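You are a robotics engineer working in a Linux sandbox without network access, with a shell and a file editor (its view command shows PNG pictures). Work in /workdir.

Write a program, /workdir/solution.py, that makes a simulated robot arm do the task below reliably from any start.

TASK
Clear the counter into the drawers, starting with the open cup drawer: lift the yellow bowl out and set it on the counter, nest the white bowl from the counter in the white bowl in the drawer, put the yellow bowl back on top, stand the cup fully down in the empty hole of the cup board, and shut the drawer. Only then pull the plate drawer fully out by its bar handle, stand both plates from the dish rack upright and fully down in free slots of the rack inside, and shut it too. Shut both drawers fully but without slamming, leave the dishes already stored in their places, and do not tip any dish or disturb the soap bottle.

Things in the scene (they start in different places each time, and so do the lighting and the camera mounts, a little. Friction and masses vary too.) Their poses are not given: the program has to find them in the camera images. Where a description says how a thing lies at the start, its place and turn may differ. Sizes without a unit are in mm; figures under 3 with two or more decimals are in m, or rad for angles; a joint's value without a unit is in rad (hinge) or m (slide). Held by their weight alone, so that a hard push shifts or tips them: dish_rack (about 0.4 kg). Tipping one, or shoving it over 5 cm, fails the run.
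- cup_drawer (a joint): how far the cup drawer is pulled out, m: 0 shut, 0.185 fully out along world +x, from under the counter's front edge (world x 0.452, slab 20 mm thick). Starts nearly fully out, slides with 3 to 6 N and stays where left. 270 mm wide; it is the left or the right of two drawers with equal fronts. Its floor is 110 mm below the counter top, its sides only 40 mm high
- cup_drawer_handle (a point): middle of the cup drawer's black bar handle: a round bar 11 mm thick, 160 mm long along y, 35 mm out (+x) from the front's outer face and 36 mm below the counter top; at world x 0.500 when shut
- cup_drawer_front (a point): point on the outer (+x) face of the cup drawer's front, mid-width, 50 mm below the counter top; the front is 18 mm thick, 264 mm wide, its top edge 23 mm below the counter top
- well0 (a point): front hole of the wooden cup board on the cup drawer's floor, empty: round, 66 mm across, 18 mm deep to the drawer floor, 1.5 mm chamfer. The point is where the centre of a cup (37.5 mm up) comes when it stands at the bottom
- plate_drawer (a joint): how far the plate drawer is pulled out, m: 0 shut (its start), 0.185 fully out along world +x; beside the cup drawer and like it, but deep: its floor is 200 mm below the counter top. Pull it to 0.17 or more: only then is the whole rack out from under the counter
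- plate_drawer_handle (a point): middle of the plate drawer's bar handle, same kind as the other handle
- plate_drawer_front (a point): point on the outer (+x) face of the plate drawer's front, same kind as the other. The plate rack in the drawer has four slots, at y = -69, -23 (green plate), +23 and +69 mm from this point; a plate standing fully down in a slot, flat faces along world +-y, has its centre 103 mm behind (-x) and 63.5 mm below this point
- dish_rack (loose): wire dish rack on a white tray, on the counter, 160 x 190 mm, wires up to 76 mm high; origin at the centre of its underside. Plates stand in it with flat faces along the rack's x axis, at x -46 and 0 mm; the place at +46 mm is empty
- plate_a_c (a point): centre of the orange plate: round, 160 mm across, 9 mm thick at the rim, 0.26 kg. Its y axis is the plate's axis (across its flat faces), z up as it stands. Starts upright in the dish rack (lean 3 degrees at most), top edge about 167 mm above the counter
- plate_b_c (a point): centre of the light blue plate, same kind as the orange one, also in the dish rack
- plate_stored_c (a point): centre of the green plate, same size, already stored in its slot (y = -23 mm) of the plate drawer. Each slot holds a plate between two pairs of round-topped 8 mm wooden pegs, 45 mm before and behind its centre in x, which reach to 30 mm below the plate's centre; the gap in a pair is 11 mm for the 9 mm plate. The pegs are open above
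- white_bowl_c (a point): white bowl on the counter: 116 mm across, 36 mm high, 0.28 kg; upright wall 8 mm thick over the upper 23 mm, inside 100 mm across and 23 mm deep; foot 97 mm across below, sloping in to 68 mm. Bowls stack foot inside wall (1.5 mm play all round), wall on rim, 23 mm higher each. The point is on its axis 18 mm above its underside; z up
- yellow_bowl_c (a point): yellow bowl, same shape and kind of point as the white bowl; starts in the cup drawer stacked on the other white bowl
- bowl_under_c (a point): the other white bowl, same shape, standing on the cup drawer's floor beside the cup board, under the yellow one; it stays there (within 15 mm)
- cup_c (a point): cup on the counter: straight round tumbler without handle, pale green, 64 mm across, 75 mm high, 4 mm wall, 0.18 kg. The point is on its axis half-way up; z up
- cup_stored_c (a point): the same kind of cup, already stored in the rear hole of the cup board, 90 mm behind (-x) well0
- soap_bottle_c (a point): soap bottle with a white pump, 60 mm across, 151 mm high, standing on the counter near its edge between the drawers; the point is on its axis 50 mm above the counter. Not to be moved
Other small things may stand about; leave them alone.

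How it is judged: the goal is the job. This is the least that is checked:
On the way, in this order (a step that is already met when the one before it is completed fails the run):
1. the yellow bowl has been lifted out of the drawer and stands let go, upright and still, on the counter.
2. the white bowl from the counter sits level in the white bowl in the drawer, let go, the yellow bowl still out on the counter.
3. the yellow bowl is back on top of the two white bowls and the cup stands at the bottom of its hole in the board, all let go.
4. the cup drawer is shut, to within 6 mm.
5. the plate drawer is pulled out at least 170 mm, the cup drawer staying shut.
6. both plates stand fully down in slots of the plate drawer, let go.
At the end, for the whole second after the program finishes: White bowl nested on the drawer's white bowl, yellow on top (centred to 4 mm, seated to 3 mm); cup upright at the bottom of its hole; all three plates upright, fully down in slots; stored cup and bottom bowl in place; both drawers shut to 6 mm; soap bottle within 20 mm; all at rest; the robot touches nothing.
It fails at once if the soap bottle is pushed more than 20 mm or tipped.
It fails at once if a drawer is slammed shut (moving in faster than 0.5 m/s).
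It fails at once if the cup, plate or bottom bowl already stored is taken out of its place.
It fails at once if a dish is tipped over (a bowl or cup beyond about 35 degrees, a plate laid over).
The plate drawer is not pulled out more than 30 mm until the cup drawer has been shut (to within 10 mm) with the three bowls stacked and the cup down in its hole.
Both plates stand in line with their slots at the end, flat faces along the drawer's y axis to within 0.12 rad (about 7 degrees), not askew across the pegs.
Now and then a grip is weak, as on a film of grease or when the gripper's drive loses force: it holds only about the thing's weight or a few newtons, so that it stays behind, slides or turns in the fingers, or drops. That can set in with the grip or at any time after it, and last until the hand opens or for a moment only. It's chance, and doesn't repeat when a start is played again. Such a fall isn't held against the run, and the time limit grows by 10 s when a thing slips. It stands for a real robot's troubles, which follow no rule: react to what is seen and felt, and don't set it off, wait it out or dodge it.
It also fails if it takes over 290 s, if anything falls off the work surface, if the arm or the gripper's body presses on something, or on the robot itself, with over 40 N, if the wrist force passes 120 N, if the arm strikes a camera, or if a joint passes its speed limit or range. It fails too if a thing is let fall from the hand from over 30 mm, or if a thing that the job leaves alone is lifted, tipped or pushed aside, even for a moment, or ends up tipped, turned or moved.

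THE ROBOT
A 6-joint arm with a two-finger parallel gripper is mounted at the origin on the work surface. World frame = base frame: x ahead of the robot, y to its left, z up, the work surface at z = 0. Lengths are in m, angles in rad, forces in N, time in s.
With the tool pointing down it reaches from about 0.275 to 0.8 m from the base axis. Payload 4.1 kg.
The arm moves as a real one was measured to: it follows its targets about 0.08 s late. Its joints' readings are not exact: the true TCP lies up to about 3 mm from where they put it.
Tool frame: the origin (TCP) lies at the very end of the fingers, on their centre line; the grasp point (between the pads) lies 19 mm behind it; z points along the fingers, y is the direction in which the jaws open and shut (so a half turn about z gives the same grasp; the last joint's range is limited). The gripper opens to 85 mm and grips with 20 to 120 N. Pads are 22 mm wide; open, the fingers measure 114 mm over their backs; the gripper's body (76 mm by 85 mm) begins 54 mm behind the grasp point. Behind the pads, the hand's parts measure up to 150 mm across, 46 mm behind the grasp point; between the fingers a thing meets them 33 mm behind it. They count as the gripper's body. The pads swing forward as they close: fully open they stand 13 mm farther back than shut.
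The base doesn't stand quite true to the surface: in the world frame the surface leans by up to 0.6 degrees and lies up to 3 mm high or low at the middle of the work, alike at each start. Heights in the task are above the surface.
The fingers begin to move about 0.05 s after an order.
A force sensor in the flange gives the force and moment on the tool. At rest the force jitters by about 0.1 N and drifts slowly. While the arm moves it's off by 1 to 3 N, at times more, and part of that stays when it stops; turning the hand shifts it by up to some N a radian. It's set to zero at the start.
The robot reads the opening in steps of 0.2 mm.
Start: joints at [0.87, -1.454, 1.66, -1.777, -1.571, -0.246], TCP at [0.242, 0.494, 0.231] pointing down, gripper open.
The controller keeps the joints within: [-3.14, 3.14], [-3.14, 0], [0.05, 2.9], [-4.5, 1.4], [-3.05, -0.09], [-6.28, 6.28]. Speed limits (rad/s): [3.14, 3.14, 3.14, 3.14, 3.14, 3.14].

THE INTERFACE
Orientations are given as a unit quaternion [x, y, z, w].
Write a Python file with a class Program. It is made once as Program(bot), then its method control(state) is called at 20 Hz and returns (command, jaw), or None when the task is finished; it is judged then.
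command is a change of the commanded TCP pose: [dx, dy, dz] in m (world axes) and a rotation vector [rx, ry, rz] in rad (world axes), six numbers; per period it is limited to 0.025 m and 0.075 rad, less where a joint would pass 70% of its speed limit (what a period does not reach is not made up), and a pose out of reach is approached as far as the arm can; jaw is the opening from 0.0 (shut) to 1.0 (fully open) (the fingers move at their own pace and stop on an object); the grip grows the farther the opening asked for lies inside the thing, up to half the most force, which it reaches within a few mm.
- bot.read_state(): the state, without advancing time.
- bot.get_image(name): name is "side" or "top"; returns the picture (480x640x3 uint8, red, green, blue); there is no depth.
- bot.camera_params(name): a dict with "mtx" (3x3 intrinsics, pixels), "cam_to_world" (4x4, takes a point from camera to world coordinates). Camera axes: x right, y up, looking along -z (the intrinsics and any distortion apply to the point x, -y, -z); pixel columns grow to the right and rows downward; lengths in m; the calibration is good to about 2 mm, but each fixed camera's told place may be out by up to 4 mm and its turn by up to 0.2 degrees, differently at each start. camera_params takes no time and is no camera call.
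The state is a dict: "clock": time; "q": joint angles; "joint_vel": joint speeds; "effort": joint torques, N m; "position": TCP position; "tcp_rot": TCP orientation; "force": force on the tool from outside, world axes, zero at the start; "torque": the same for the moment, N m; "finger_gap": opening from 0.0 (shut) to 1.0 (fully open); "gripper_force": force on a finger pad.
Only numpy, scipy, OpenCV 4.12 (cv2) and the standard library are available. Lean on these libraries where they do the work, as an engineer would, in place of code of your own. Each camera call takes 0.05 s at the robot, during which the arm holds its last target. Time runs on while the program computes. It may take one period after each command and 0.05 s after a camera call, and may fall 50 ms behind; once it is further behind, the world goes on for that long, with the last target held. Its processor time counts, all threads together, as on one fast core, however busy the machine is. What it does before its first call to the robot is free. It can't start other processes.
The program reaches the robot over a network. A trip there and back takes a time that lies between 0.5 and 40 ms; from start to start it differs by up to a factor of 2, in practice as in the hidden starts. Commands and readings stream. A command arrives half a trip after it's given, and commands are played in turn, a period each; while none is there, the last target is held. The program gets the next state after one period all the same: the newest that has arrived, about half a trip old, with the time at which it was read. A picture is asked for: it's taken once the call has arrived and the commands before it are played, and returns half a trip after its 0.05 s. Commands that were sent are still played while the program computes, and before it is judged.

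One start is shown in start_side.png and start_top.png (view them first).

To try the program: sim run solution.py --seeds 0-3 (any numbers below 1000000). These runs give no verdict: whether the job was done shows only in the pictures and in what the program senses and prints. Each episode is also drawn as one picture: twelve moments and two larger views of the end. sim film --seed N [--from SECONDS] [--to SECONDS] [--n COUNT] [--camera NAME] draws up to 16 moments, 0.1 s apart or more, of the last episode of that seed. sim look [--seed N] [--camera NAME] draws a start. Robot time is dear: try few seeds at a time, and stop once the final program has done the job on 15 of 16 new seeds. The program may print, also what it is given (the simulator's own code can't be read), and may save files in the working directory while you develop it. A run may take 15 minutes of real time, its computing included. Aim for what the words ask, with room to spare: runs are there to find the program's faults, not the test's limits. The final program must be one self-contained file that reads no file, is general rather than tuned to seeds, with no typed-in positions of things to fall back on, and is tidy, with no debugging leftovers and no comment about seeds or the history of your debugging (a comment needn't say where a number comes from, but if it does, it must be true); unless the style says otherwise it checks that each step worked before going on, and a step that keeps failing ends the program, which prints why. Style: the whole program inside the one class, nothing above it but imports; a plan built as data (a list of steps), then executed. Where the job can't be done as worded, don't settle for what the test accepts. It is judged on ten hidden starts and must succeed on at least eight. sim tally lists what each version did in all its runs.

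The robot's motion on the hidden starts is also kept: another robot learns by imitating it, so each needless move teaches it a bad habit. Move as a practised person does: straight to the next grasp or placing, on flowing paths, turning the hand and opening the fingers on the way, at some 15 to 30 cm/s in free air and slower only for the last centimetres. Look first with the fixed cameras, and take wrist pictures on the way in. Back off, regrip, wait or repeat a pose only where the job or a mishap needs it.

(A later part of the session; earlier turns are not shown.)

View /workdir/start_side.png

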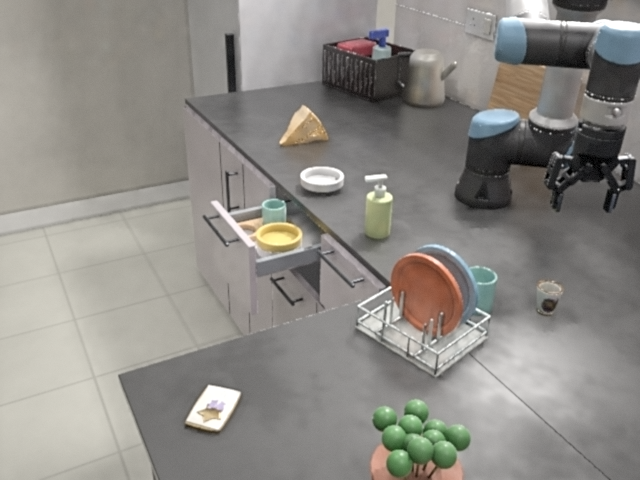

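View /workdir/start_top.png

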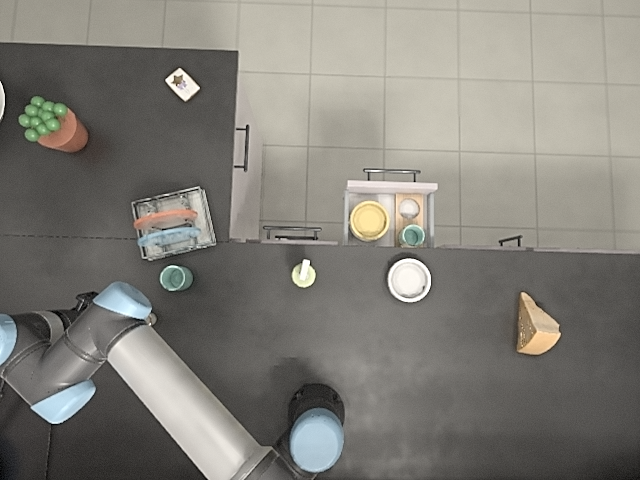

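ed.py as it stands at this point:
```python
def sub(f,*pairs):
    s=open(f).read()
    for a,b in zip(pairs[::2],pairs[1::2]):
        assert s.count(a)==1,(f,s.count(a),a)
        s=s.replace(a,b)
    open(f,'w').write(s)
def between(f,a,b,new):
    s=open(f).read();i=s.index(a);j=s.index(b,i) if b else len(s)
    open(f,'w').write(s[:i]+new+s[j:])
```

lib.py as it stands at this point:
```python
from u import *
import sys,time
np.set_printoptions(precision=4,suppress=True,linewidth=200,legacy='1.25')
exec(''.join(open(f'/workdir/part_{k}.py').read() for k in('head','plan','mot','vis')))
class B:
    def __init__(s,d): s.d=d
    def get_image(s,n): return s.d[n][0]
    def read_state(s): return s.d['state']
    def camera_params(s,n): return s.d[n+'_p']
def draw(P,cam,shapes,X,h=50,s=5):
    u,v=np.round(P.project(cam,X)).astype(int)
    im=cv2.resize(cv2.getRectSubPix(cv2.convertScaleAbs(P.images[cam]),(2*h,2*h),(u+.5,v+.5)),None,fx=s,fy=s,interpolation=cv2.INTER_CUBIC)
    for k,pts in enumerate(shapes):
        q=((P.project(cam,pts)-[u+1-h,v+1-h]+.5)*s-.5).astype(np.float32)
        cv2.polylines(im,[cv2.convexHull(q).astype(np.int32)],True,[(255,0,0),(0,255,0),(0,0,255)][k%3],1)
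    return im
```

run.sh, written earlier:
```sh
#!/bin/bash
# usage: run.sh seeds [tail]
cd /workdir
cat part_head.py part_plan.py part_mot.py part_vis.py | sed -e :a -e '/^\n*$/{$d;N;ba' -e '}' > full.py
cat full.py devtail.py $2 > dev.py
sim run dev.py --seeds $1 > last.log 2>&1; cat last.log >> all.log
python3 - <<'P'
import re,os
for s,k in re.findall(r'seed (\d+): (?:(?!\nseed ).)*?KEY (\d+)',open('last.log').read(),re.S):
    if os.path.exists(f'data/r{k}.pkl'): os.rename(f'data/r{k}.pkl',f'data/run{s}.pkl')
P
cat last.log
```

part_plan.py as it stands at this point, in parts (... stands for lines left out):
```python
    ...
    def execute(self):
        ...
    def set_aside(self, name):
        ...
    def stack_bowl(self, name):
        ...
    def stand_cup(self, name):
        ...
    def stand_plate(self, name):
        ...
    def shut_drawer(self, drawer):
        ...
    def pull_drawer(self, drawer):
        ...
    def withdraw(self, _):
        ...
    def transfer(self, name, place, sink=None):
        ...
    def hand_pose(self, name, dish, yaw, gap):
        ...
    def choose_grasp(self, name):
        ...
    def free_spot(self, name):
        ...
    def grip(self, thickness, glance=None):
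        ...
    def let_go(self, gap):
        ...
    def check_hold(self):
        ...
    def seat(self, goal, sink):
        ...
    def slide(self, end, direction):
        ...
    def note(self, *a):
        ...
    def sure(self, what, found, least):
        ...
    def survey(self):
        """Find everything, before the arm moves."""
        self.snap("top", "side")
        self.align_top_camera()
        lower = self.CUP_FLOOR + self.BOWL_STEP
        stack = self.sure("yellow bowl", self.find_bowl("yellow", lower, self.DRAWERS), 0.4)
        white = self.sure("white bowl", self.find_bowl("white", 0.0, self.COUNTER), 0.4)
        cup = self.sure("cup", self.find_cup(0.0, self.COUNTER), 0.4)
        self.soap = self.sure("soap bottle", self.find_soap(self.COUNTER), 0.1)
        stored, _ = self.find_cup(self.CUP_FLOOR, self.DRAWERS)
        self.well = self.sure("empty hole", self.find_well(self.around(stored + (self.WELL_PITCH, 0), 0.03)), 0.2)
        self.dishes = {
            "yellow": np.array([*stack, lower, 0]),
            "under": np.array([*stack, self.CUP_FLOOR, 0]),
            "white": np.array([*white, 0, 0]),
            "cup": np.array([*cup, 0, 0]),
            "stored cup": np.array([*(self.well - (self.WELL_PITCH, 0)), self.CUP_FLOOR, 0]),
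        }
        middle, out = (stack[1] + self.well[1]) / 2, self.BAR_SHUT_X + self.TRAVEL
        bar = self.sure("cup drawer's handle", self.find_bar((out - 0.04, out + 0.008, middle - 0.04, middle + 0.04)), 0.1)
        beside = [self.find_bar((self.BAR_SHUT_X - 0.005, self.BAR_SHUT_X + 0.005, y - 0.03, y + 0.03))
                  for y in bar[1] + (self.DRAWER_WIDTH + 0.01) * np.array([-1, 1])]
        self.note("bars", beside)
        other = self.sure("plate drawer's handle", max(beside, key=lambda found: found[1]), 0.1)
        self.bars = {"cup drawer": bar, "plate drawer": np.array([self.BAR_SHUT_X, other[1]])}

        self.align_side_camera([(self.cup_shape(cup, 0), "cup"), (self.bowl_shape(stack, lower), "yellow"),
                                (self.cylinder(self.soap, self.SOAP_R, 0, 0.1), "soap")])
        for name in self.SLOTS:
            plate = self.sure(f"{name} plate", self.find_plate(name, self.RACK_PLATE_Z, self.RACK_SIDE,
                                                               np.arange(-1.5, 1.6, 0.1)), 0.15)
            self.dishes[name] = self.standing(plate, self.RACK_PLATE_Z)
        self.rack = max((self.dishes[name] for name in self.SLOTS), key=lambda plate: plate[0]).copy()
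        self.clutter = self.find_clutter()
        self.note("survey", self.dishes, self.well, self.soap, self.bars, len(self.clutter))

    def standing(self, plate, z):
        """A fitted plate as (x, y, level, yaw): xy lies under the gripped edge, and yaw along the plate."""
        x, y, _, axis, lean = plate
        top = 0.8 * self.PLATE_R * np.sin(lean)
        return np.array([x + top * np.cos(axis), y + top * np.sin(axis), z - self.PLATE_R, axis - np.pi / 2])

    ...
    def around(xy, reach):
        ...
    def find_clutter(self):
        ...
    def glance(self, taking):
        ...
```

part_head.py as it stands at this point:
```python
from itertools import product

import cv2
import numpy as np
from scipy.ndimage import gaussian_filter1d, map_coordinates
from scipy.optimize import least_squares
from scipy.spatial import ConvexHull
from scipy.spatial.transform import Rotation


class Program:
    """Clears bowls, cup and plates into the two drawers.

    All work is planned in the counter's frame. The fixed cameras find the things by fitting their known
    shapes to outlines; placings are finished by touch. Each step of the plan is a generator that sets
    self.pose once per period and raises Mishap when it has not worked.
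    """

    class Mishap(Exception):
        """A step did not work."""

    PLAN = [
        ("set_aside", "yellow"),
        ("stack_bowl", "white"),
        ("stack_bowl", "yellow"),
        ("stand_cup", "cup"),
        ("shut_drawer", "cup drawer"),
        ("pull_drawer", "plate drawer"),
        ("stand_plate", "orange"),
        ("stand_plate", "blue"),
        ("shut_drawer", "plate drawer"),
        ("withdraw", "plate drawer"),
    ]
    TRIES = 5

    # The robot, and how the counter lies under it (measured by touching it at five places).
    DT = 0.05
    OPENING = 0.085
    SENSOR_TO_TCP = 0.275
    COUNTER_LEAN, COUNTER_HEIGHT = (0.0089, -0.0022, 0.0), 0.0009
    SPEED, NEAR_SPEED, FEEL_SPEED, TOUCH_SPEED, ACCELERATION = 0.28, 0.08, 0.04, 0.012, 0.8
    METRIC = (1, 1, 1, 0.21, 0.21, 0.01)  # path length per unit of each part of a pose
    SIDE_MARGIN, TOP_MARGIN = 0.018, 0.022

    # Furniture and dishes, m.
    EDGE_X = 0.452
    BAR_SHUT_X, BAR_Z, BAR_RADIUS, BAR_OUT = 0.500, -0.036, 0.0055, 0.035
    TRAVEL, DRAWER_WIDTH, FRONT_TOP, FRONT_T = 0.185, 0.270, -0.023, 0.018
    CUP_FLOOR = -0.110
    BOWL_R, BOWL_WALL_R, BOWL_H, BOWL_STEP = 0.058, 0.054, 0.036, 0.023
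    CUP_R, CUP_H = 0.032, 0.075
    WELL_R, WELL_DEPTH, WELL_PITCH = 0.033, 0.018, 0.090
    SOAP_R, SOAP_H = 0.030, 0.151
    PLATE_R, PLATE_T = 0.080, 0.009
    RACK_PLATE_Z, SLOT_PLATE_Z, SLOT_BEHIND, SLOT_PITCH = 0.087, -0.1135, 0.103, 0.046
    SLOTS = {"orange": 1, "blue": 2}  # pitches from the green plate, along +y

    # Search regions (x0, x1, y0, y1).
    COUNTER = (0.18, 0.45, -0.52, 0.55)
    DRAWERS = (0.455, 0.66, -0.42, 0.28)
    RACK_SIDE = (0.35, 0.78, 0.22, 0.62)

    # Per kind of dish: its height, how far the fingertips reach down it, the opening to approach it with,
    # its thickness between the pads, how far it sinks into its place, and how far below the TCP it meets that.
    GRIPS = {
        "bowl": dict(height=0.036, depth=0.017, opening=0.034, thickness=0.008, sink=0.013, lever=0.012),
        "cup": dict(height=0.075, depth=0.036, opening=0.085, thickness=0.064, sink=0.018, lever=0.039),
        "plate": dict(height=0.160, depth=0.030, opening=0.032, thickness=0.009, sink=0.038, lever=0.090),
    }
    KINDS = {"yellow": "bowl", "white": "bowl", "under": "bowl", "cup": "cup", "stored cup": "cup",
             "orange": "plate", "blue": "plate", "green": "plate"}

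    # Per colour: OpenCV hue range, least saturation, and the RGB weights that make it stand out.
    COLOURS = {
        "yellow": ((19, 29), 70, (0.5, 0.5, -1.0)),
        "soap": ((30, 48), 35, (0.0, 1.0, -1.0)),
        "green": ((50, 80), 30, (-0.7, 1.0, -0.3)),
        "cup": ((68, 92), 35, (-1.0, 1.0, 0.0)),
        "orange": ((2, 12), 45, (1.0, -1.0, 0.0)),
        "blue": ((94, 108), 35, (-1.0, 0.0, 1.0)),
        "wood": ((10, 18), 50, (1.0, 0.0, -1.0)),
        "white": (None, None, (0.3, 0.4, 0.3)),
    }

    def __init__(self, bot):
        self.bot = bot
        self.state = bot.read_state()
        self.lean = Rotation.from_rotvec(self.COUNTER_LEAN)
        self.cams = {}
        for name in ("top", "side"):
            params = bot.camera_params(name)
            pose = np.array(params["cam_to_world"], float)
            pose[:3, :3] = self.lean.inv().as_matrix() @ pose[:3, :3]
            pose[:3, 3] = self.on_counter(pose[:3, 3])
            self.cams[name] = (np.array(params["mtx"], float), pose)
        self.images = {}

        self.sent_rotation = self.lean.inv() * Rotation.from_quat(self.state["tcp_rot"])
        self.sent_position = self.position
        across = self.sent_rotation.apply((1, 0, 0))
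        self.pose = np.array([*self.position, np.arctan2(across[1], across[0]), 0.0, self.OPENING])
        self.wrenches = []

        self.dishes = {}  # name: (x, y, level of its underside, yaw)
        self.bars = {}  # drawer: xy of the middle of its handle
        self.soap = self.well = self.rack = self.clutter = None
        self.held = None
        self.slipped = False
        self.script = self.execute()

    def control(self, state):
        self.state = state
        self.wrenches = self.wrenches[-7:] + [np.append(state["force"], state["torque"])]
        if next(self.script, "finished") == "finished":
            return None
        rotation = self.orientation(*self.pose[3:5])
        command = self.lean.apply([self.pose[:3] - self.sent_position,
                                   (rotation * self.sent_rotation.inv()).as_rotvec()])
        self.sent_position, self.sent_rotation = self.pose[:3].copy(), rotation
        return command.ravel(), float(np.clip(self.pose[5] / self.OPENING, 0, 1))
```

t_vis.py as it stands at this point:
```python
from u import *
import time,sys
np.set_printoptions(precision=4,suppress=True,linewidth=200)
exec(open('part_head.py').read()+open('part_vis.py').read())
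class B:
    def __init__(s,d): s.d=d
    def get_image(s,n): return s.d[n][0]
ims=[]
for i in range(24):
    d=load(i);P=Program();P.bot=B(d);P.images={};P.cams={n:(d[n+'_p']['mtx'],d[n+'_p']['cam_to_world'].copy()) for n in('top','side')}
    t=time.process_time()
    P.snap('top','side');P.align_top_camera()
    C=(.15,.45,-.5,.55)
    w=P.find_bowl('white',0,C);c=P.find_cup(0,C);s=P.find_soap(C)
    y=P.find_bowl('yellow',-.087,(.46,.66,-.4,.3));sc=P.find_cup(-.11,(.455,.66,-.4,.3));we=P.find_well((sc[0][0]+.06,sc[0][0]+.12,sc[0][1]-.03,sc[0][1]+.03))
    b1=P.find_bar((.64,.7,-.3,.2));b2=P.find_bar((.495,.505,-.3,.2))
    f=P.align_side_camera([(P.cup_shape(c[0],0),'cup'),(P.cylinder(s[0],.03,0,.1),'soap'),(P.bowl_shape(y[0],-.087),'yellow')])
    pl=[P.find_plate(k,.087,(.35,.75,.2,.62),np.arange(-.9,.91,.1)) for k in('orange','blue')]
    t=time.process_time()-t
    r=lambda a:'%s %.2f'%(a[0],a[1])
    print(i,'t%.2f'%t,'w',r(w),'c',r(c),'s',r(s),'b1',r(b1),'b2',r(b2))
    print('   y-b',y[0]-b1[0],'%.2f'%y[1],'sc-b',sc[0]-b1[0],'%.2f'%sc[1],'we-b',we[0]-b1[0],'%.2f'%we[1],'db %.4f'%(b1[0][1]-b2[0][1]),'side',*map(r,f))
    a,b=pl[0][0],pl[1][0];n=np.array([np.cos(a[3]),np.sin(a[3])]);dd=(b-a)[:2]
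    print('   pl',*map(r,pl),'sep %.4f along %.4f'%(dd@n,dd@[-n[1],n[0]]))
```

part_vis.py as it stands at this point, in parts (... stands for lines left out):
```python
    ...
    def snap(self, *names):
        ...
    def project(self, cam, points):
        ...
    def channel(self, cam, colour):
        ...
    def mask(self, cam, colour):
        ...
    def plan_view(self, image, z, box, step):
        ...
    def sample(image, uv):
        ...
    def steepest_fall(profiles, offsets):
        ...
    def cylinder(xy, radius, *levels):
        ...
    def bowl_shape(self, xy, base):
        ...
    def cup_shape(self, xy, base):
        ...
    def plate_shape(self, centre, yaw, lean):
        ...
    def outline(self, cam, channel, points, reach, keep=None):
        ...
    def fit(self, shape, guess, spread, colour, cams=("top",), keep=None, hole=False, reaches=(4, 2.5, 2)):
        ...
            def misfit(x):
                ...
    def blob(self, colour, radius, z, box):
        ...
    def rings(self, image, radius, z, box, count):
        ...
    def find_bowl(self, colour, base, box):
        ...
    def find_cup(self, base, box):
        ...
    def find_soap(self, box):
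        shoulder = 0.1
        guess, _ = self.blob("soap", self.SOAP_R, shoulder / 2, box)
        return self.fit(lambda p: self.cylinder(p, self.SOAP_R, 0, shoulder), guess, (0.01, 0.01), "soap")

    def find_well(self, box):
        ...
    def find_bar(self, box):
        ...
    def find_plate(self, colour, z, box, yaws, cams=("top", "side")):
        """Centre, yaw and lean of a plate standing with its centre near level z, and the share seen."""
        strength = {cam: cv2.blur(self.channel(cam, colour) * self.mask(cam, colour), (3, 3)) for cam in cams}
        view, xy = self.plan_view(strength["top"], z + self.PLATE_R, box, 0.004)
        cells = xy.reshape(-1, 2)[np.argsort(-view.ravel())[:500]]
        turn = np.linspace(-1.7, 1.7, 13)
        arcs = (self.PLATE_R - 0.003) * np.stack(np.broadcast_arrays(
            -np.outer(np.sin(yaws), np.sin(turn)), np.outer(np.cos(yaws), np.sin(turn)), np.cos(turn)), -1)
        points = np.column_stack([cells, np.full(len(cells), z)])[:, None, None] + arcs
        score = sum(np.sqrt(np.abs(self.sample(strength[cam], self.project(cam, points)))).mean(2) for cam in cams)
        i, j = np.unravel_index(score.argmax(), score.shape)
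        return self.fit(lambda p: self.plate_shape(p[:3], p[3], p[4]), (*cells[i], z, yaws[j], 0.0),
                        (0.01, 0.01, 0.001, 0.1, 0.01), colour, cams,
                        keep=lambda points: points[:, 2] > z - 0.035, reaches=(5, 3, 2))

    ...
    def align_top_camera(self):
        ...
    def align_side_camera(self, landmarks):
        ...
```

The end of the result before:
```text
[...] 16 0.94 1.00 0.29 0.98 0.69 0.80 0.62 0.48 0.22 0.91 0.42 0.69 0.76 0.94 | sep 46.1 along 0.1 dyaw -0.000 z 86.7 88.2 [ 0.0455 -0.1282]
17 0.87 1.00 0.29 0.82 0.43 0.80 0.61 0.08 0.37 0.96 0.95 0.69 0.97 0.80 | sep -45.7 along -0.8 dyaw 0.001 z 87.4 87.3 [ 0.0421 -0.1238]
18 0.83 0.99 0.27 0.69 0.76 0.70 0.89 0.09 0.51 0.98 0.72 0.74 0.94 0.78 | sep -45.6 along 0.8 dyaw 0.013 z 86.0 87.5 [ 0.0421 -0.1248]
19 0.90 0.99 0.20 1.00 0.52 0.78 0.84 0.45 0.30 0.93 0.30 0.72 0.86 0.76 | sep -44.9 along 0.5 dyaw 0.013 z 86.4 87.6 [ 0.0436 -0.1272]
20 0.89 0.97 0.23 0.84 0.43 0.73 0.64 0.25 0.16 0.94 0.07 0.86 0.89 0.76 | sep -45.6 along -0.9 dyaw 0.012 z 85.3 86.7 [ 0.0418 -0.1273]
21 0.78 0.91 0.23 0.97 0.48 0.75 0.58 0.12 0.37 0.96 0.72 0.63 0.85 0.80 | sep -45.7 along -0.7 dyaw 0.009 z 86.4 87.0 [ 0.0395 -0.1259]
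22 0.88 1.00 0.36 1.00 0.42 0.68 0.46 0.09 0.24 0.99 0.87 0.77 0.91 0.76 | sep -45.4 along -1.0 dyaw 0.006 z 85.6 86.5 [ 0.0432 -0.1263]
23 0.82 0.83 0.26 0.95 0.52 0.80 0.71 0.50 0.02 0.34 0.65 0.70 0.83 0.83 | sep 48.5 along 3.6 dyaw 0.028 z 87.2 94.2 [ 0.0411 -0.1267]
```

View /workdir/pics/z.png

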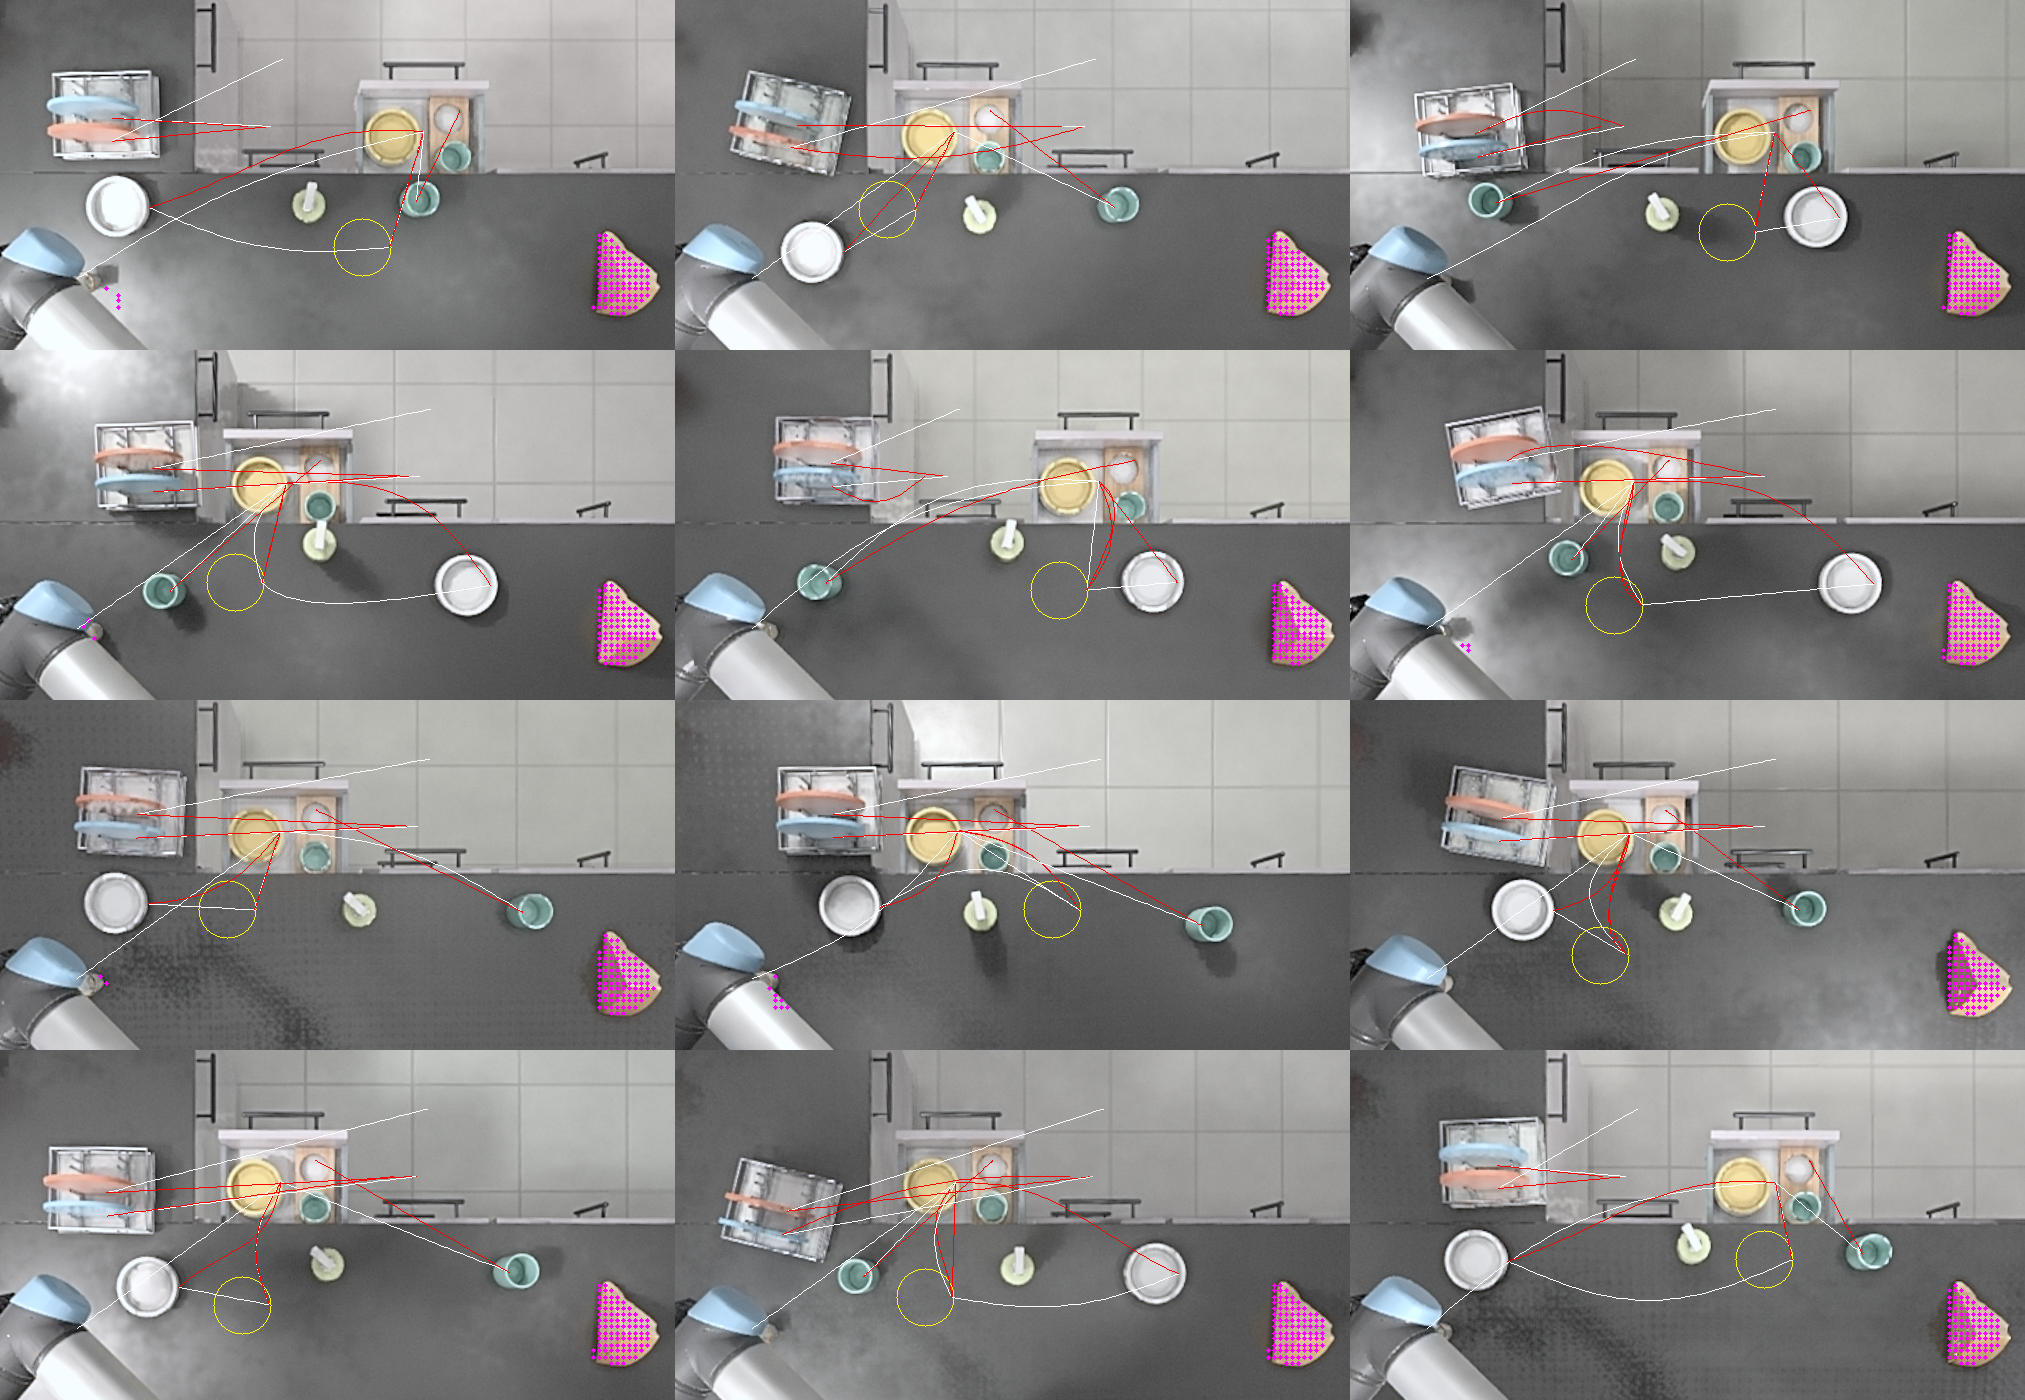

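```bash
cd /workdir; python3 - <<'E'
from ed import *
between('part_plan.py','        beside = [','        self.bars = {','''        other = self.sure("plate drawer's handle", max(
            (self.find_bar((self.BAR_SHUT_X - 0.005, self.BAR_SHUT_X + 0.005, y - 0.03, y + 0.03))
             for y in bar[1] + (self.DRAWER_WIDTH + 0.01) * np.array([-1, 1]) if y < self.DRAWERS[3]),
            key=lambda found: found[1]), 0.1)
''')
sub('part_plan.py','lower, self.DRAWERS), 0.4)','lower, self.DRAWERS), 0.25)','self.find_cup(0.0, self.COUNTER), 0.4)','self.find_cup(0.0, self.COUNTER), 0.25)',
'''(self.cylinder(self.soap, self.SOAP_R, 0, 0.1), "soap")])''','''(self.cylinder(self.soap, self.SOAP_R, 0, self.SOAP_BODY), "soap"),
                                (self.bowl_shape(white, 0), "white")])''')
sub('part_head.py','SOAP_R, SOAP_H = 0.030, 0.151','SOAP_R, SOAP_BODY, SOAP_H = 0.030, 0.102, 0.151')
sub('part_vis.py','''        shoulder = 0.1
        guess, _ = self.blob("soap", self.SOAP_R, shoulder / 2, box)
        return self.fit(lambda p: self.cylinder(p, self.SOAP_R, 0, shoulder), guess, (0.01, 0.01), "soap")''','''        guess, _ = self.blob("soap", self.SOAP_R, self.SOAP_BODY / 2, box)
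        return self.fit(lambda p: self.cylinder(p, self.SOAP_R, 0, self.SOAP_BODY), guess, (0.01, 0.01), "soap")''','(0.01, 0.01, 0.001, 0.1, 0.01)','(0.01, 0.01, 0.0002, 0.1, 0.004)')
E
cat > e5.py <<'E'
from lib import *
for i in range(24):
    P=Program(B(load(i)));f=P.fit;G=[]
    def fit(shape,guess,*a,**k):
        r=f(shape,guess,*a,**k);G.append(r);return r
    P.fit=fit
    P.survey();a,b=P.dishes['orange'],P.dishes['blue'];d=b-a
    s=' '.join('(%5.1f %5.1f %.2f)'%(*g[0]*1e3,g[1]) for g in G[-6:-2])
    T=[P.standing(P.find_plate(n,.087,P.RACK_SIDE,np.arange(-1.5,1.6,.1),('top',))[0],.087) for n in('orange','blue')]
    u=P.jaw_axis(a[3]+np.pi/2)
    print(i,s,'| %.2f %.2f sep %.1f along %.1f z %.1f %.1f'%(G[-4][1],G[-3][1],d[:2]@P.jaw_axis(a[3])*1e3,d[:2]@u*1e3,G[-4][0][2]*1e3,G[-3][0][2]*1e3),'top-only along %.1f %.1f'%((T[0]-a)[:2]@u*1e3,(T[1]-b)[:2]@u*1e3))
E
python3 e5.py
```

```text
0 (  1.6  -0.4 0.99) (  2.6  -1.3 0.84) ( -1.4   2.2 0.67) (  0.6   1.4 0.72) | 0.67 0.93 sep 46.0 along 0.6 z 87.7 86.9 top-only along 1.2 0.6
1 ( -1.7   2.2 1.00) ( -0.7   3.5 0.61) ( -0.2   3.1 0.68) ( -5.2   3.8 1.00) | 0.84 0.98 sep 45.1 along -2.1 z 87.1 85.1 top-only along -2.2 -1.2
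2 ( -4.1  -5.9 0.54) ( -3.7  -8.1 0.75) ( -7.0  -4.7 0.68) ( -5.0  -8.5 1.00) | 0.86 0.75 sep -46.3 along -1.0 z 89.9 88.8 top-only along -2.7 -0.6
3 (  3.5   1.0 0.99) (  0.7  -1.4 0.40) (  5.1   1.7 0.75) (  4.5   2.0 0.95) | 0.93 0.79 sep -45.9 along 1.4 z 85.9 87.0 top-only along -0.6 -0.9
4 ( -0.7  -0.9 0.91) ( -0.1  -4.4 0.73) (  1.5  -1.8 0.58) ( -1.3  -3.5 0.95) | 0.88 0.80 sep -46.3 along -1.7 z 87.1 86.7 top-only along -1.6 -0.9
5 ( -1.6  -0.2 0.70) (  0.0  -2.6 0.23) (  2.3   0.8 0.70) ( -1.0  -2.1 0.93) | 0.93 0.81 sep -45.9 along -0.5 z 87.9 87.3 top-only along 0.1 0.9
6 (  4.8  -2.1 0.94) (  3.8  -2.2 0.52) (  1.9  -2.1 0.67) (  3.7  -3.3 1.00) | 0.97 0.81 sep -46.4 along -0.3 z 87.2 86.9 top-only along -0.4 -0.8
7 ( -2.0   0.2 0.97) ( -8.5   7.5 0.05) ( -0.7  -1.3 0.67) (  0.5   0.4 0.74) | 0.84 0.73 sep -45.8 along -0.3 z 86.8 87.2 top-only along -3.4 0.1
8 (  0.2   5.5 0.76) ( -2.4   5.3 0.45) (  0.7   6.5 0.74) ( -0.5   3.7 0.69) | 0.86 0.73 sep -45.6 along -1.6 z 85.1 86.9 top-only along -3.3 1.6
9 ( -3.6  -6.9 0.99) (  1.8  -6.3 0.59) ( -2.8  -4.2 0.67) ( -3.5  -2.4 0.62) | 0.93 0.81 sep -46.5 along -2.2 z 91.5 89.4 top-only along -5.9 0.7
10 (  2.3  -1.2 0.32) (  3.2  -2.7 0.65) (  3.6  -2.6 0.69) (  2.9  -3.5 0.99) | 0.93 0.78 sep -47.5 along -2.3 z 87.1 87.2 top-only along -1.2 0.6
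11 ( -3.8   0.5 0.97) ( -5.3  -1.7 0.81) (  0.0   2.2 0.70) ( -3.2   1.8 0.83) | 0.70 0.81 sep 45.6 along 0.2 z 88.6 87.8 top-only along -1.0 -0.9
12 ( -6.0   2.3 0.91) ( -3.4   1.4 0.79) ( -7.7   2.4 0.66) ( -1.8   2.9 0.58) | 0.83 0.71 sep -49.1 along -5.1 z 94.7 87.1 top-only along -9.7 -2.8
13 (  2.5   3.6 0.99) ( -0.0   3.8 0.26) (  1.6   4.8 0.68) ( -0.7   5.5 0.99) | 0.84 0.90 sep 47.0 along 0.5 z 87.0 87.9 top-only along -0.7 0.7
14 ( -4.1   1.9 0.91) ( -1.9   1.6 0.85) ( -6.7   4.1 0.65) ( -2.9   0.5 0.99) | 0.84 0.88 sep 45.9 along 0.2 z 87.0 87.2 top-only along -3.4 -5.6
15 (  4.6   0.8 0.96) ( -0.9   1.5 0.88) (  6.1  -0.1 0.68) (  3.0   0.8 0.65) | 0.94 0.76 sep -46.7 along 0.1 z 86.9 85.3 top-only along -0.5 1.6
16 ( -3.4   0.5 0.91) ( -1.9  -0.4 0.42) ( -6.5   2.7 0.65) ( -4.2  -0.8 0.72) | 0.75 0.94 sep 45.6 along -0.4 z 87.0 87.1 top-only along -2.3 -3.3
17 ( -2.3   4.8 0.96) ( -2.2   4.2 0.95) ( -3.7   6.0 0.65) ( -3.4   4.2 1.00) | 0.96 0.79 sep -45.6 along -0.8 z 87.2 87.2 top-only along -2.3 -0.8
18 (  2.2  -3.4 0.98) (  1.6  -5.1 0.72) ( -1.4  -2.4 0.67) (  1.8  -5.5 1.00) | 0.95 0.81 sep -46.1 along -0.4 z 86.9 87.1 top-only along -0.0 0.3
19 ( -4.6   1.6 0.93) ( -3.6   0.1 0.30) ( -8.8   1.5 0.66) ( -6.9   0.1 0.86) | 0.84 0.76 sep -44.8 along 0.3 z 87.0 88.3 top-only along -2.6 -1.6
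20 ( -4.0  -0.8 0.94) (-16.6   4.6 0.07) ( -3.7   2.2 0.76) ( -4.4  -1.1 0.85) | 0.87 0.76 sep -45.9 along -1.1 z 86.6 87.1 top-only along -2.5 0.2
21 ( -1.2   1.9 0.96) (  3.7   0.2 0.72) (  2.2  -0.3 0.58) (  2.3  -1.4 1.00) | 0.87 0.78 sep -46.2 along -1.5 z 87.2 87.0 top-only along -0.6 1.7
22 (  2.5   1.5 0.99) (  4.3   1.3 0.87) (  1.6   1.4 0.69) (  1.5   2.6 0.61) | 0.91 0.77 sep -45.4 along -0.7 z 85.9 86.8 top-only along -0.1 0.8
23 ( -0.1   2.2 0.34) (  1.2   2.5 0.65) ( -3.9   4.0 0.71) ( -0.5   0.9 0.99) | 0.83 0.83 sep 45.8 along -0.7 z 87.2 87.4 top-only along -4.1 -2.2
```

```bash
cd /workdir; python3 - <<'E'
from ed import *
sub('part_vis.py','''self.plate_shape(p[:3], p[3], p[4]), (*cells[i], z, yaws[j], 0.0),
                        (0.01, 0.01, 0.0002, 0.1, 0.004)''','''self.plate_shape((p[0], p[1], z), p[2], p[3]), (*cells[i], yaws[j], 0.0),
                        (0.01, 0.01, 0.1, 0.005)''')
sub('part_plan.py','x, y, _, axis, lean = plate','x, y, axis, lean = plate')
E
python3 e5.py | cut -d'|' -f2 | awk '{print $1,$2,$4,$6}' | paste - - - -; time ./run.sh 0-3
```

```text
0.65 0.93 46.3 1.4	0.84 0.91 45.7 -1.0	0.84 0.74 -45.9 -2.1	0.90 0.79 -46.3 1.4
0.88 0.80 -46.1 -1.5	0.94 0.79 -45.6 -0.7	0.98 0.80 -46.3 -0.1	0.83 0.74 -46.0 -0.5
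0.78 0.71 -46.2 -2.4	0.67 0.76 -45.9 -3.0	0.93 0.78 -47.8 -2.0	0.71 0.84 45.7 -0.3
0.72 0.70 -45.3 -2.8	0.84 0.90 46.6 0.1	0.84 0.87 45.8 0.0	0.95 0.73 -46.0 0.3
0.76 0.94 45.5 -0.6	0.95 0.79 -45.6 -0.9	0.95 0.81 -46.2 -0.6	0.84 0.76 -45.3 0.1
0.87 0.76 -46.1 -1.3	0.88 0.80 -46.1 -1.2	0.88 0.78 -45.8 -0.5	0.83 0.84 45.7 -1.1
seed 0: ran (55.59 s, 0.3 s of it while the program computed)
  peaks (forces smoothed over 0.04 s; joint_speed as a share of its limit): {'wrist_N': 29.59, 'joint_speed': 0.41}
  printed:
    KEY 3289095
    0.00 survey {'yellow': array([ 0.5368, -0.1439, -0.087 ,  0.    ]), 'under': array([ 0.5368, -0.1439, -0.11  ,  0.    ]), 'white': array([0.3846, 0.4048, 0.    , 0.    ]), 'cup': array([ 0.3973, -0.1825,  0.    ,  0.    ]), 'stored cup': array([ 0.4896, -0.27  , -0.11  ,  0.    ]), 'orange': array([ 0.5171,  0.4241,  0.007 , -1.5713]), 'blue': array([ 0.5636,  0.4256,  0.007 , -1.5499])} [ 0.5796 -0.27  ] [0.3852 0.0266] {'cup drawer': array([ 0.6798, -0.206 ]), 'plate drawer': array([0.5  , 0.085])} 96
    4.17 see yellow [0.0015 0.0032] 0.5059
    4.17 see white [0.0003 0.0015] 0.7812
    4.17 see under [ 0.0002 -0.0024] 0.369
    4.17 see well [ 0.0136 -0.0074] 0.3043
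    4.44 grip 0.0068 56.2344
    7.44 placed yellow -0.0001 [ 0.0001 -0.0002  0.      0.    ]
    10.19 see yellow [0.0069 0.0006] 0.6702
    10.19 see white [0.003  0.0042] 0.2812
    10.19 see under [0.0011 0.0002] 0.9881
    10.19 see well [-0.0002  0.0004] 0.5652
    10.46 grip 0.007 61.8327
    14.76 placed white -0.0009 [-0.     -0.0001  0.      0.    ]
    16.76 see yellow [ 0.0068 -0.0005] 0.5532
    16.76 see white [0.0018 0.001 ] 0.7882
    16.76 see under [ 0.006  -0.0024] 0.7976
    16.76 see well [ 0.0001 -0.0006] 0.5435
    17.02 grip 0.0068 57.1359
    20.27 placed yellow -0.0002 [-0.     -0.0001  0.      0.    ]
    22.18 see yellow [ 0.0016 -0.0007] 0.8506
    22.18 see white [ 0.005  -0.0016] 0.4471
    22.18 see under [-0.0011  0.0017] 0.5952
    22.18 see well [ 0.0003 -0.0006] 0.5217
    22.44 grip 0.062 63.7324
    24.79 stall 0.0179 [0.0008 0.0101] [-1.724   0.7191 12.1685] [ 0.0005 -0.0004]
    25.59 stall 0.018 [-0.0162 -0.0204] [-1.156  -0.2536 13.5387] [ 0.0004 -0.0028]
    26.39 stall 0.0176 [-0.0107  0.0218] [-0.2021  0.6722 12.6755] [ 0.0019 -0.0008]
    28.04 placed cup 0.0006 [ 0.0028 -0.0021  0.      0.    ]
    31.54 slide -0.0003
    34.54 grip 0.0089 61.5706
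    36.64 slide -0.0003
    39.54 green [0.547 0.062] (array([ 0.5403,  0.0624,  1.5703, -0.001 ]), 0.8444444444444444) (array([0.6859, 0.082 ]), 0.51120496)
    39.81 grip 0.008 58.7892
    44.71 placed orange -0.0007 [-0.0001 -0.0006  0.      0.    ]
    47.88 grip 0.008 58.794
    52.52 placed blue 0.0001 [-0.  0.  0.  0.]
    54.27 slide 0.1841
    Stopped: the plate drawer stopped 184 mm short of shut.
seed 1: ran (29.0 s, 0.29 s of it while the program computed)
  peaks (forces smoothed over 0.04 s; joint_speed as a share of its limit): {'wrist_N': 39.89, 'joint_speed': 0.21}
  printed:
    KEY 3139363
    0.00 survey {'yellow': array([ 0.5369,  0.1448, -0.087 ,  0.    ]), 'under': array([ 0.5369,  0.1448, -0.11  ,  0.    ]), 'white': array([0.2951, 0.3672, 0.    , 0.    ]), 'cup': array([ 0.3858, -0.2282,  0.    ,  0.    ]), 'stored cup': array([ 0.489 ,  0.0201, -0.11  ,  0.    ]), 'orange': array([ 0.5045,  0.419 ,  0.007 , -1.7929]), 'blue': array([ 0.549 ,  0.4086,  0.007 , -1.7962])} [0.579  0.0201] [0.3592 0.0342] {'cup drawer': array([0.6792, 0.0853]), 'plate drawer': array([ 0.5   , -0.1921])} 95
    3.32 see yellow [ 0.001  -0.0054] 0.25
    3.32 see white [0. 0.] 0.9263
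    3.32 see under [0.0015 0.003 ] 0.3537
    3.32 see well [-0.0004 -0.0001] 0.7778
    3.58 grip 0.0072 57.3498
    6.08 placed yellow 0.0003 [-0.0001 -0.0001  0.      0.    ]
    7.63 see yellow [0.0013 0.007 ] 0.337
    7.63 see white [ 0.0008 -0.001 ] 0.4105
    7.63 see under [0.0002 0.0045] 0.9512
    7.63 see well [-0.0002  0.0001] 0.6444
    7.90 grip 0.0072 57.8583
    11.30 placed white 0.0004 [ 0.     -0.0001  0.      0.    ]
    12.95 see yellow [0.0017 0.0006] 0.1848
    12.95 see white [0.0015 0.0068] 0.8571
    12.95 see under [0.0058 0.0091] 0.8293
    12.95 see well [-0.0002  0.0001] 0.5778
    13.22 grip 0.0072 57.9149
    15.97 placed yellow 0.0004 [ 0.0001 -0.      0.      0.    ]
    18.52 see yellow [-0.0005  0.0009] 0.5765
    18.52 see white [0.0064 0.0089] 0.8095
    18.52 see under [-0.0008  0.0024] 0.5732
    18.52 see well [-0.0001 -0.0002] 0.6222
    18.78 grip 0.0618 65.7798
    21.48 stall 0.0182 [-0.0273 -0.0028] [ 2.3976  0.8879 11.0066] [ 0.0007 -0.0001]
    22.28 stall 0.0182 [-0.0311  0.0017] [ 2.8057  0.9508 12.209 ] [0.003  0.0001]
    23.08 stall 0.0182 [-0.0224 -0.0045] [ 1.7819  1.108  12.1298] [ 0.0051 -0.    ]
    23.88 stall 0.0182 [-0.0316  0.0163] [ 2.3629  0.2342 11.9175] [0.0073 0.0004]
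    24.68 stall 0.0182 [-0.0254  0.0077] [ 2.3056  0.6003 11.3401] [ 0.0093 -0.0006]
    25.48 stall 0.0181 [-0.0123  0.0158] [ 2.1136  0.3777 11.0317] [ 0.0114 -0.0012]
    26.28 stall 0.0181 [-0.0037  0.0141] [ 2.1594  0.5805 10.5868] [ 0.0128 -0.0029]
    27.08 stall 0.018 [0.005  0.0028] [ 1.8596  0.592  10.279 ] [ 0.0133 -0.0051]
    27.68 placed cup 0.018 [ 0.0105 -0.006   0.      0.    ]
    Stopped: the cup stands 18 mm high.
seed 2: ran (53.24 s, 0.3 s of it while the program computed)
  peaks (forces smoothed over 0.04 s; joint_speed as a share of its limit): {'wrist_N': 24.61, 'joint_speed': 0.42}
  printed:
    KEY 3236206
    0.00 survey {'yellow': array([ 0.536 , -0.1445, -0.087 ,  0.    ]), 'under': array([ 0.536 , -0.1445, -0.11  ,  0.    ]), 'white': array([ 0.3642, -0.2754,  0.    ,  0.    ]), 'cup': array([0.3941, 0.3563, 0.    , 0.    ]), 'stored cup': array([ 0.4897, -0.2715, -0.11  ,  0.    ]), 'orange': array([ 0.5299,  0.3975,  0.007 , -1.4698]), 'blue': array([ 0.4846,  0.3909,  0.007 , -1.4518])} [ 0.5797 -0.2715] [0.3637 0.0225] {'cup drawer': array([ 0.6812, -0.2058]), 'plate drawer': array([0.5   , 0.0794])} 92
    4.17 see yellow [0.0017 0.0022] 0.5542
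    4.17 see white [-0.0011  0.001 ] 0.2609
    4.17 see under [ 0.    -0.002] 0.3171
    4.17 see well [ 0.0134 -0.0128] 0.3182
    4.44 grip 0.0072 57.7249
    7.09 placed yellow -0.0001 [ 0.0001 -0.0002  0.      0.    ]
    8.64 see yellow [0.0002 0.0014] 0.7283
    8.64 see white [0.0003 0.0004] 0.6304
    8.64 see under [ 0.0009 -0.0009] 0.9756
    8.64 see well [0.0006 0.0006] 0.2889
    8.91 grip 0.0072 58.0145
    11.96 placed white -0.0004 [-0.0001 -0.      0.      0.    ]
    13.71 see yellow [0.0005 0.0019] 0.3587
    13.71 see white [ 0.0017 -0.0004] 0.7831
    13.71 see under [ 0.0062 -0.0044] 0.8537
    13.71 see well [0.0004 0.0003] 0.3778
    13.97 grip 0.0072 57.9287
    16.88 placed yellow -0.0002 [ 0.     -0.0001  0.      0.    ]
    20.18 see yellow [0.0029 0.0008] 0.7294
    20.18 see white [ 0.007  -0.0047] 0.6747
    20.18 see under [-0.0005  0.0014] 0.5122
    20.18 see well [0.0009 0.0009] 0.4222
    20.44 grip 0.0628 64.1293
    24.34 stall 0.0173 [-0.0271 -0.0119] [-1.7222  0.1957 13.5328] [ 0.0004 -0.0006]
    25.89 placed cup -0.0002 [0.0023 0.0007 0.     0.    ]
    29.44 slide -0.0003
    32.44 grip 0.0089 61.5509
    34.54 slide -0.0003
    37.39 green [0.547  0.0564] (array([0.5414, 0.0585, 1.5845, 0.0008]), 0.8409090909090909) (array([0.6861, 0.08  ]), 0.5001189)
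    37.66 grip 0.008 59.2957
    42.41 placed orange -0.0001 [-0.0003  0.0022  0.      0.    ]
    45.48 grip 0.008 58.7697
    50.17 placed blue -0.0005 [-0.      0.0024  0.      0.    ]
    51.92 slide 0.1841
    Stopped: the plate drawer stopped 184 mm short of shut.
seed 3: ran (61.34 s, 0.3 s of it while the program computed)
  peaks (forces smoothed over 0.04 s; joint_speed as a share of its limit): {'wrist_N': 42.06, 'joint_speed': 0.37}
  printed:
    KEY 3368863
    0.00 survey {'yellow': array([ 0.5347,  0.1316, -0.087 ,  0.    ]), 'under': array([ 0.5347,  0.1316, -0.11  ,  0.    ]), 'white': array([ 0.3289, -0.2769,  0.    ,  0.    ]), 'cup': array([0.3178, 0.3094, 0.    , 0.    ]), 'stored cup': array([ 0.4897,  0.0085, -0.11  ,  0.    ]), 'orange': array([ 0.563 ,  0.3446,  0.007 , -1.5162]), 'blue': array([ 0.5167,  0.3433,  0.007 , -1.5216])} [0.5797 0.0085] [0.4043 0.0068] {'cup drawer': array([0.6809, 0.0707]), 'plate drawer': array([ 0.5   , -0.2115])} 99
    3.38 see yellow [-0.0017 -0.0024] 0.3095
    3.38 see white [ 0.     -0.0001] 0.9468
    3.38 see under [0.007  0.0058] 0.4634
    3.38 see well [-0.001   0.0013] 0.5111
    3.64 grip 0.007 57.8666
    6.44 placed yellow 0.0003 [-0.0001 -0.      0.      0.    ]
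    9.04 see yellow [-0.0004 -0.0064] 0.6413
    9.04 see white [0.0008 0.0003] 0.6383
    9.04 see under [ 0.0031 -0.0016] 1.0
    9.04 see well [-0.0002 -0.0005] 0.7333
    9.31 grip 0.0068 57.1568
    13.21 placed white -0.0004 [-0.0001 -0.      0.      0.    ]
    15.01 see yellow [ 0.0028 -0.0027] 0.337
    15.01 see white [ 0.0037 -0.0027] 0.9881
    15.01 see under [ 0.0072 -0.0008] 1.0
    15.01 see well [ 0.0001 -0.0002] 0.8
    15.28 grip 0.007 57.7101
    18.38 placed yellow -0.0003 [-0.     -0.0001  0.      0.    ]
    20.82 see yellow [ 0.001  -0.0064] 0.6471
    20.82 see white [ 0.0082 -0.0005] 0.9405
    20.82 see under [0.0118 0.0015] 0.939
    20.82 see well [ 0.0004 -0.0001] 0.7333
    21.09 grip 0.0624 63.5894
    24.09 stall 0.0176 [-0.0108 -0.0146] [ 1.4858  0.2445 12.4042] [ 0.0008 -0.0002]
    24.89 stall 0.0174 [-0.008  -0.0106] [-1.7158  1.3166 14.7189] [0.0019 0.0017]
    25.69 stall 0.0171 [-0.026   0.0092] [-1.832   0.2653 15.4101] [0.0032 0.0034]
    27.24 placed cup -0.0003 [0.0046 0.0028 0.     0.    ]
    30.79 slide -0.0007
    33.64 grip 0.0089 61.5626
    35.74 slide -0.0006
    39.29 green [ 0.547  -0.2345] (array([ 0.5444, -0.2356,  1.5582,  0.002 ]), 0.574468085106383) (array([ 0.6858, -0.2096]), 0.5083745)
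    39.56 grip 0.008 58.6116
    43.66 stall 0.0365 [-0.0343  0.0218] [ 2.0895 -1.1198  8.596 ] [ 0.0009 -0.0003]
    45.66 placed orange 0.0001 [0.0004 0.0052 0.     0.    ]
    49.38 grip 0.008 58.8496
    53.33 stall 0.0361 [-0.0058  0.0011] [ 2.0163 -0.0267 11.5434] [0.     0.0003]
    55.33 placed blue 0.0 [-0.0005  0.0046  0.      0.    ]
    58.98 slide -0.0004
    Done.
seed 0 drawn, picture: /workdir/pics/film_33_0.png
seed 1 drawn, picture: /workdir/pics/film_33_1.png
seed 2 drawn, picture: /workdir/pics/film_33_2.png
seed 3 drawn, picture: /workdir/pics/film_33_3.png
4 run

real	1m37.437s
user	0m0.055s
sys	0m0.006s
```

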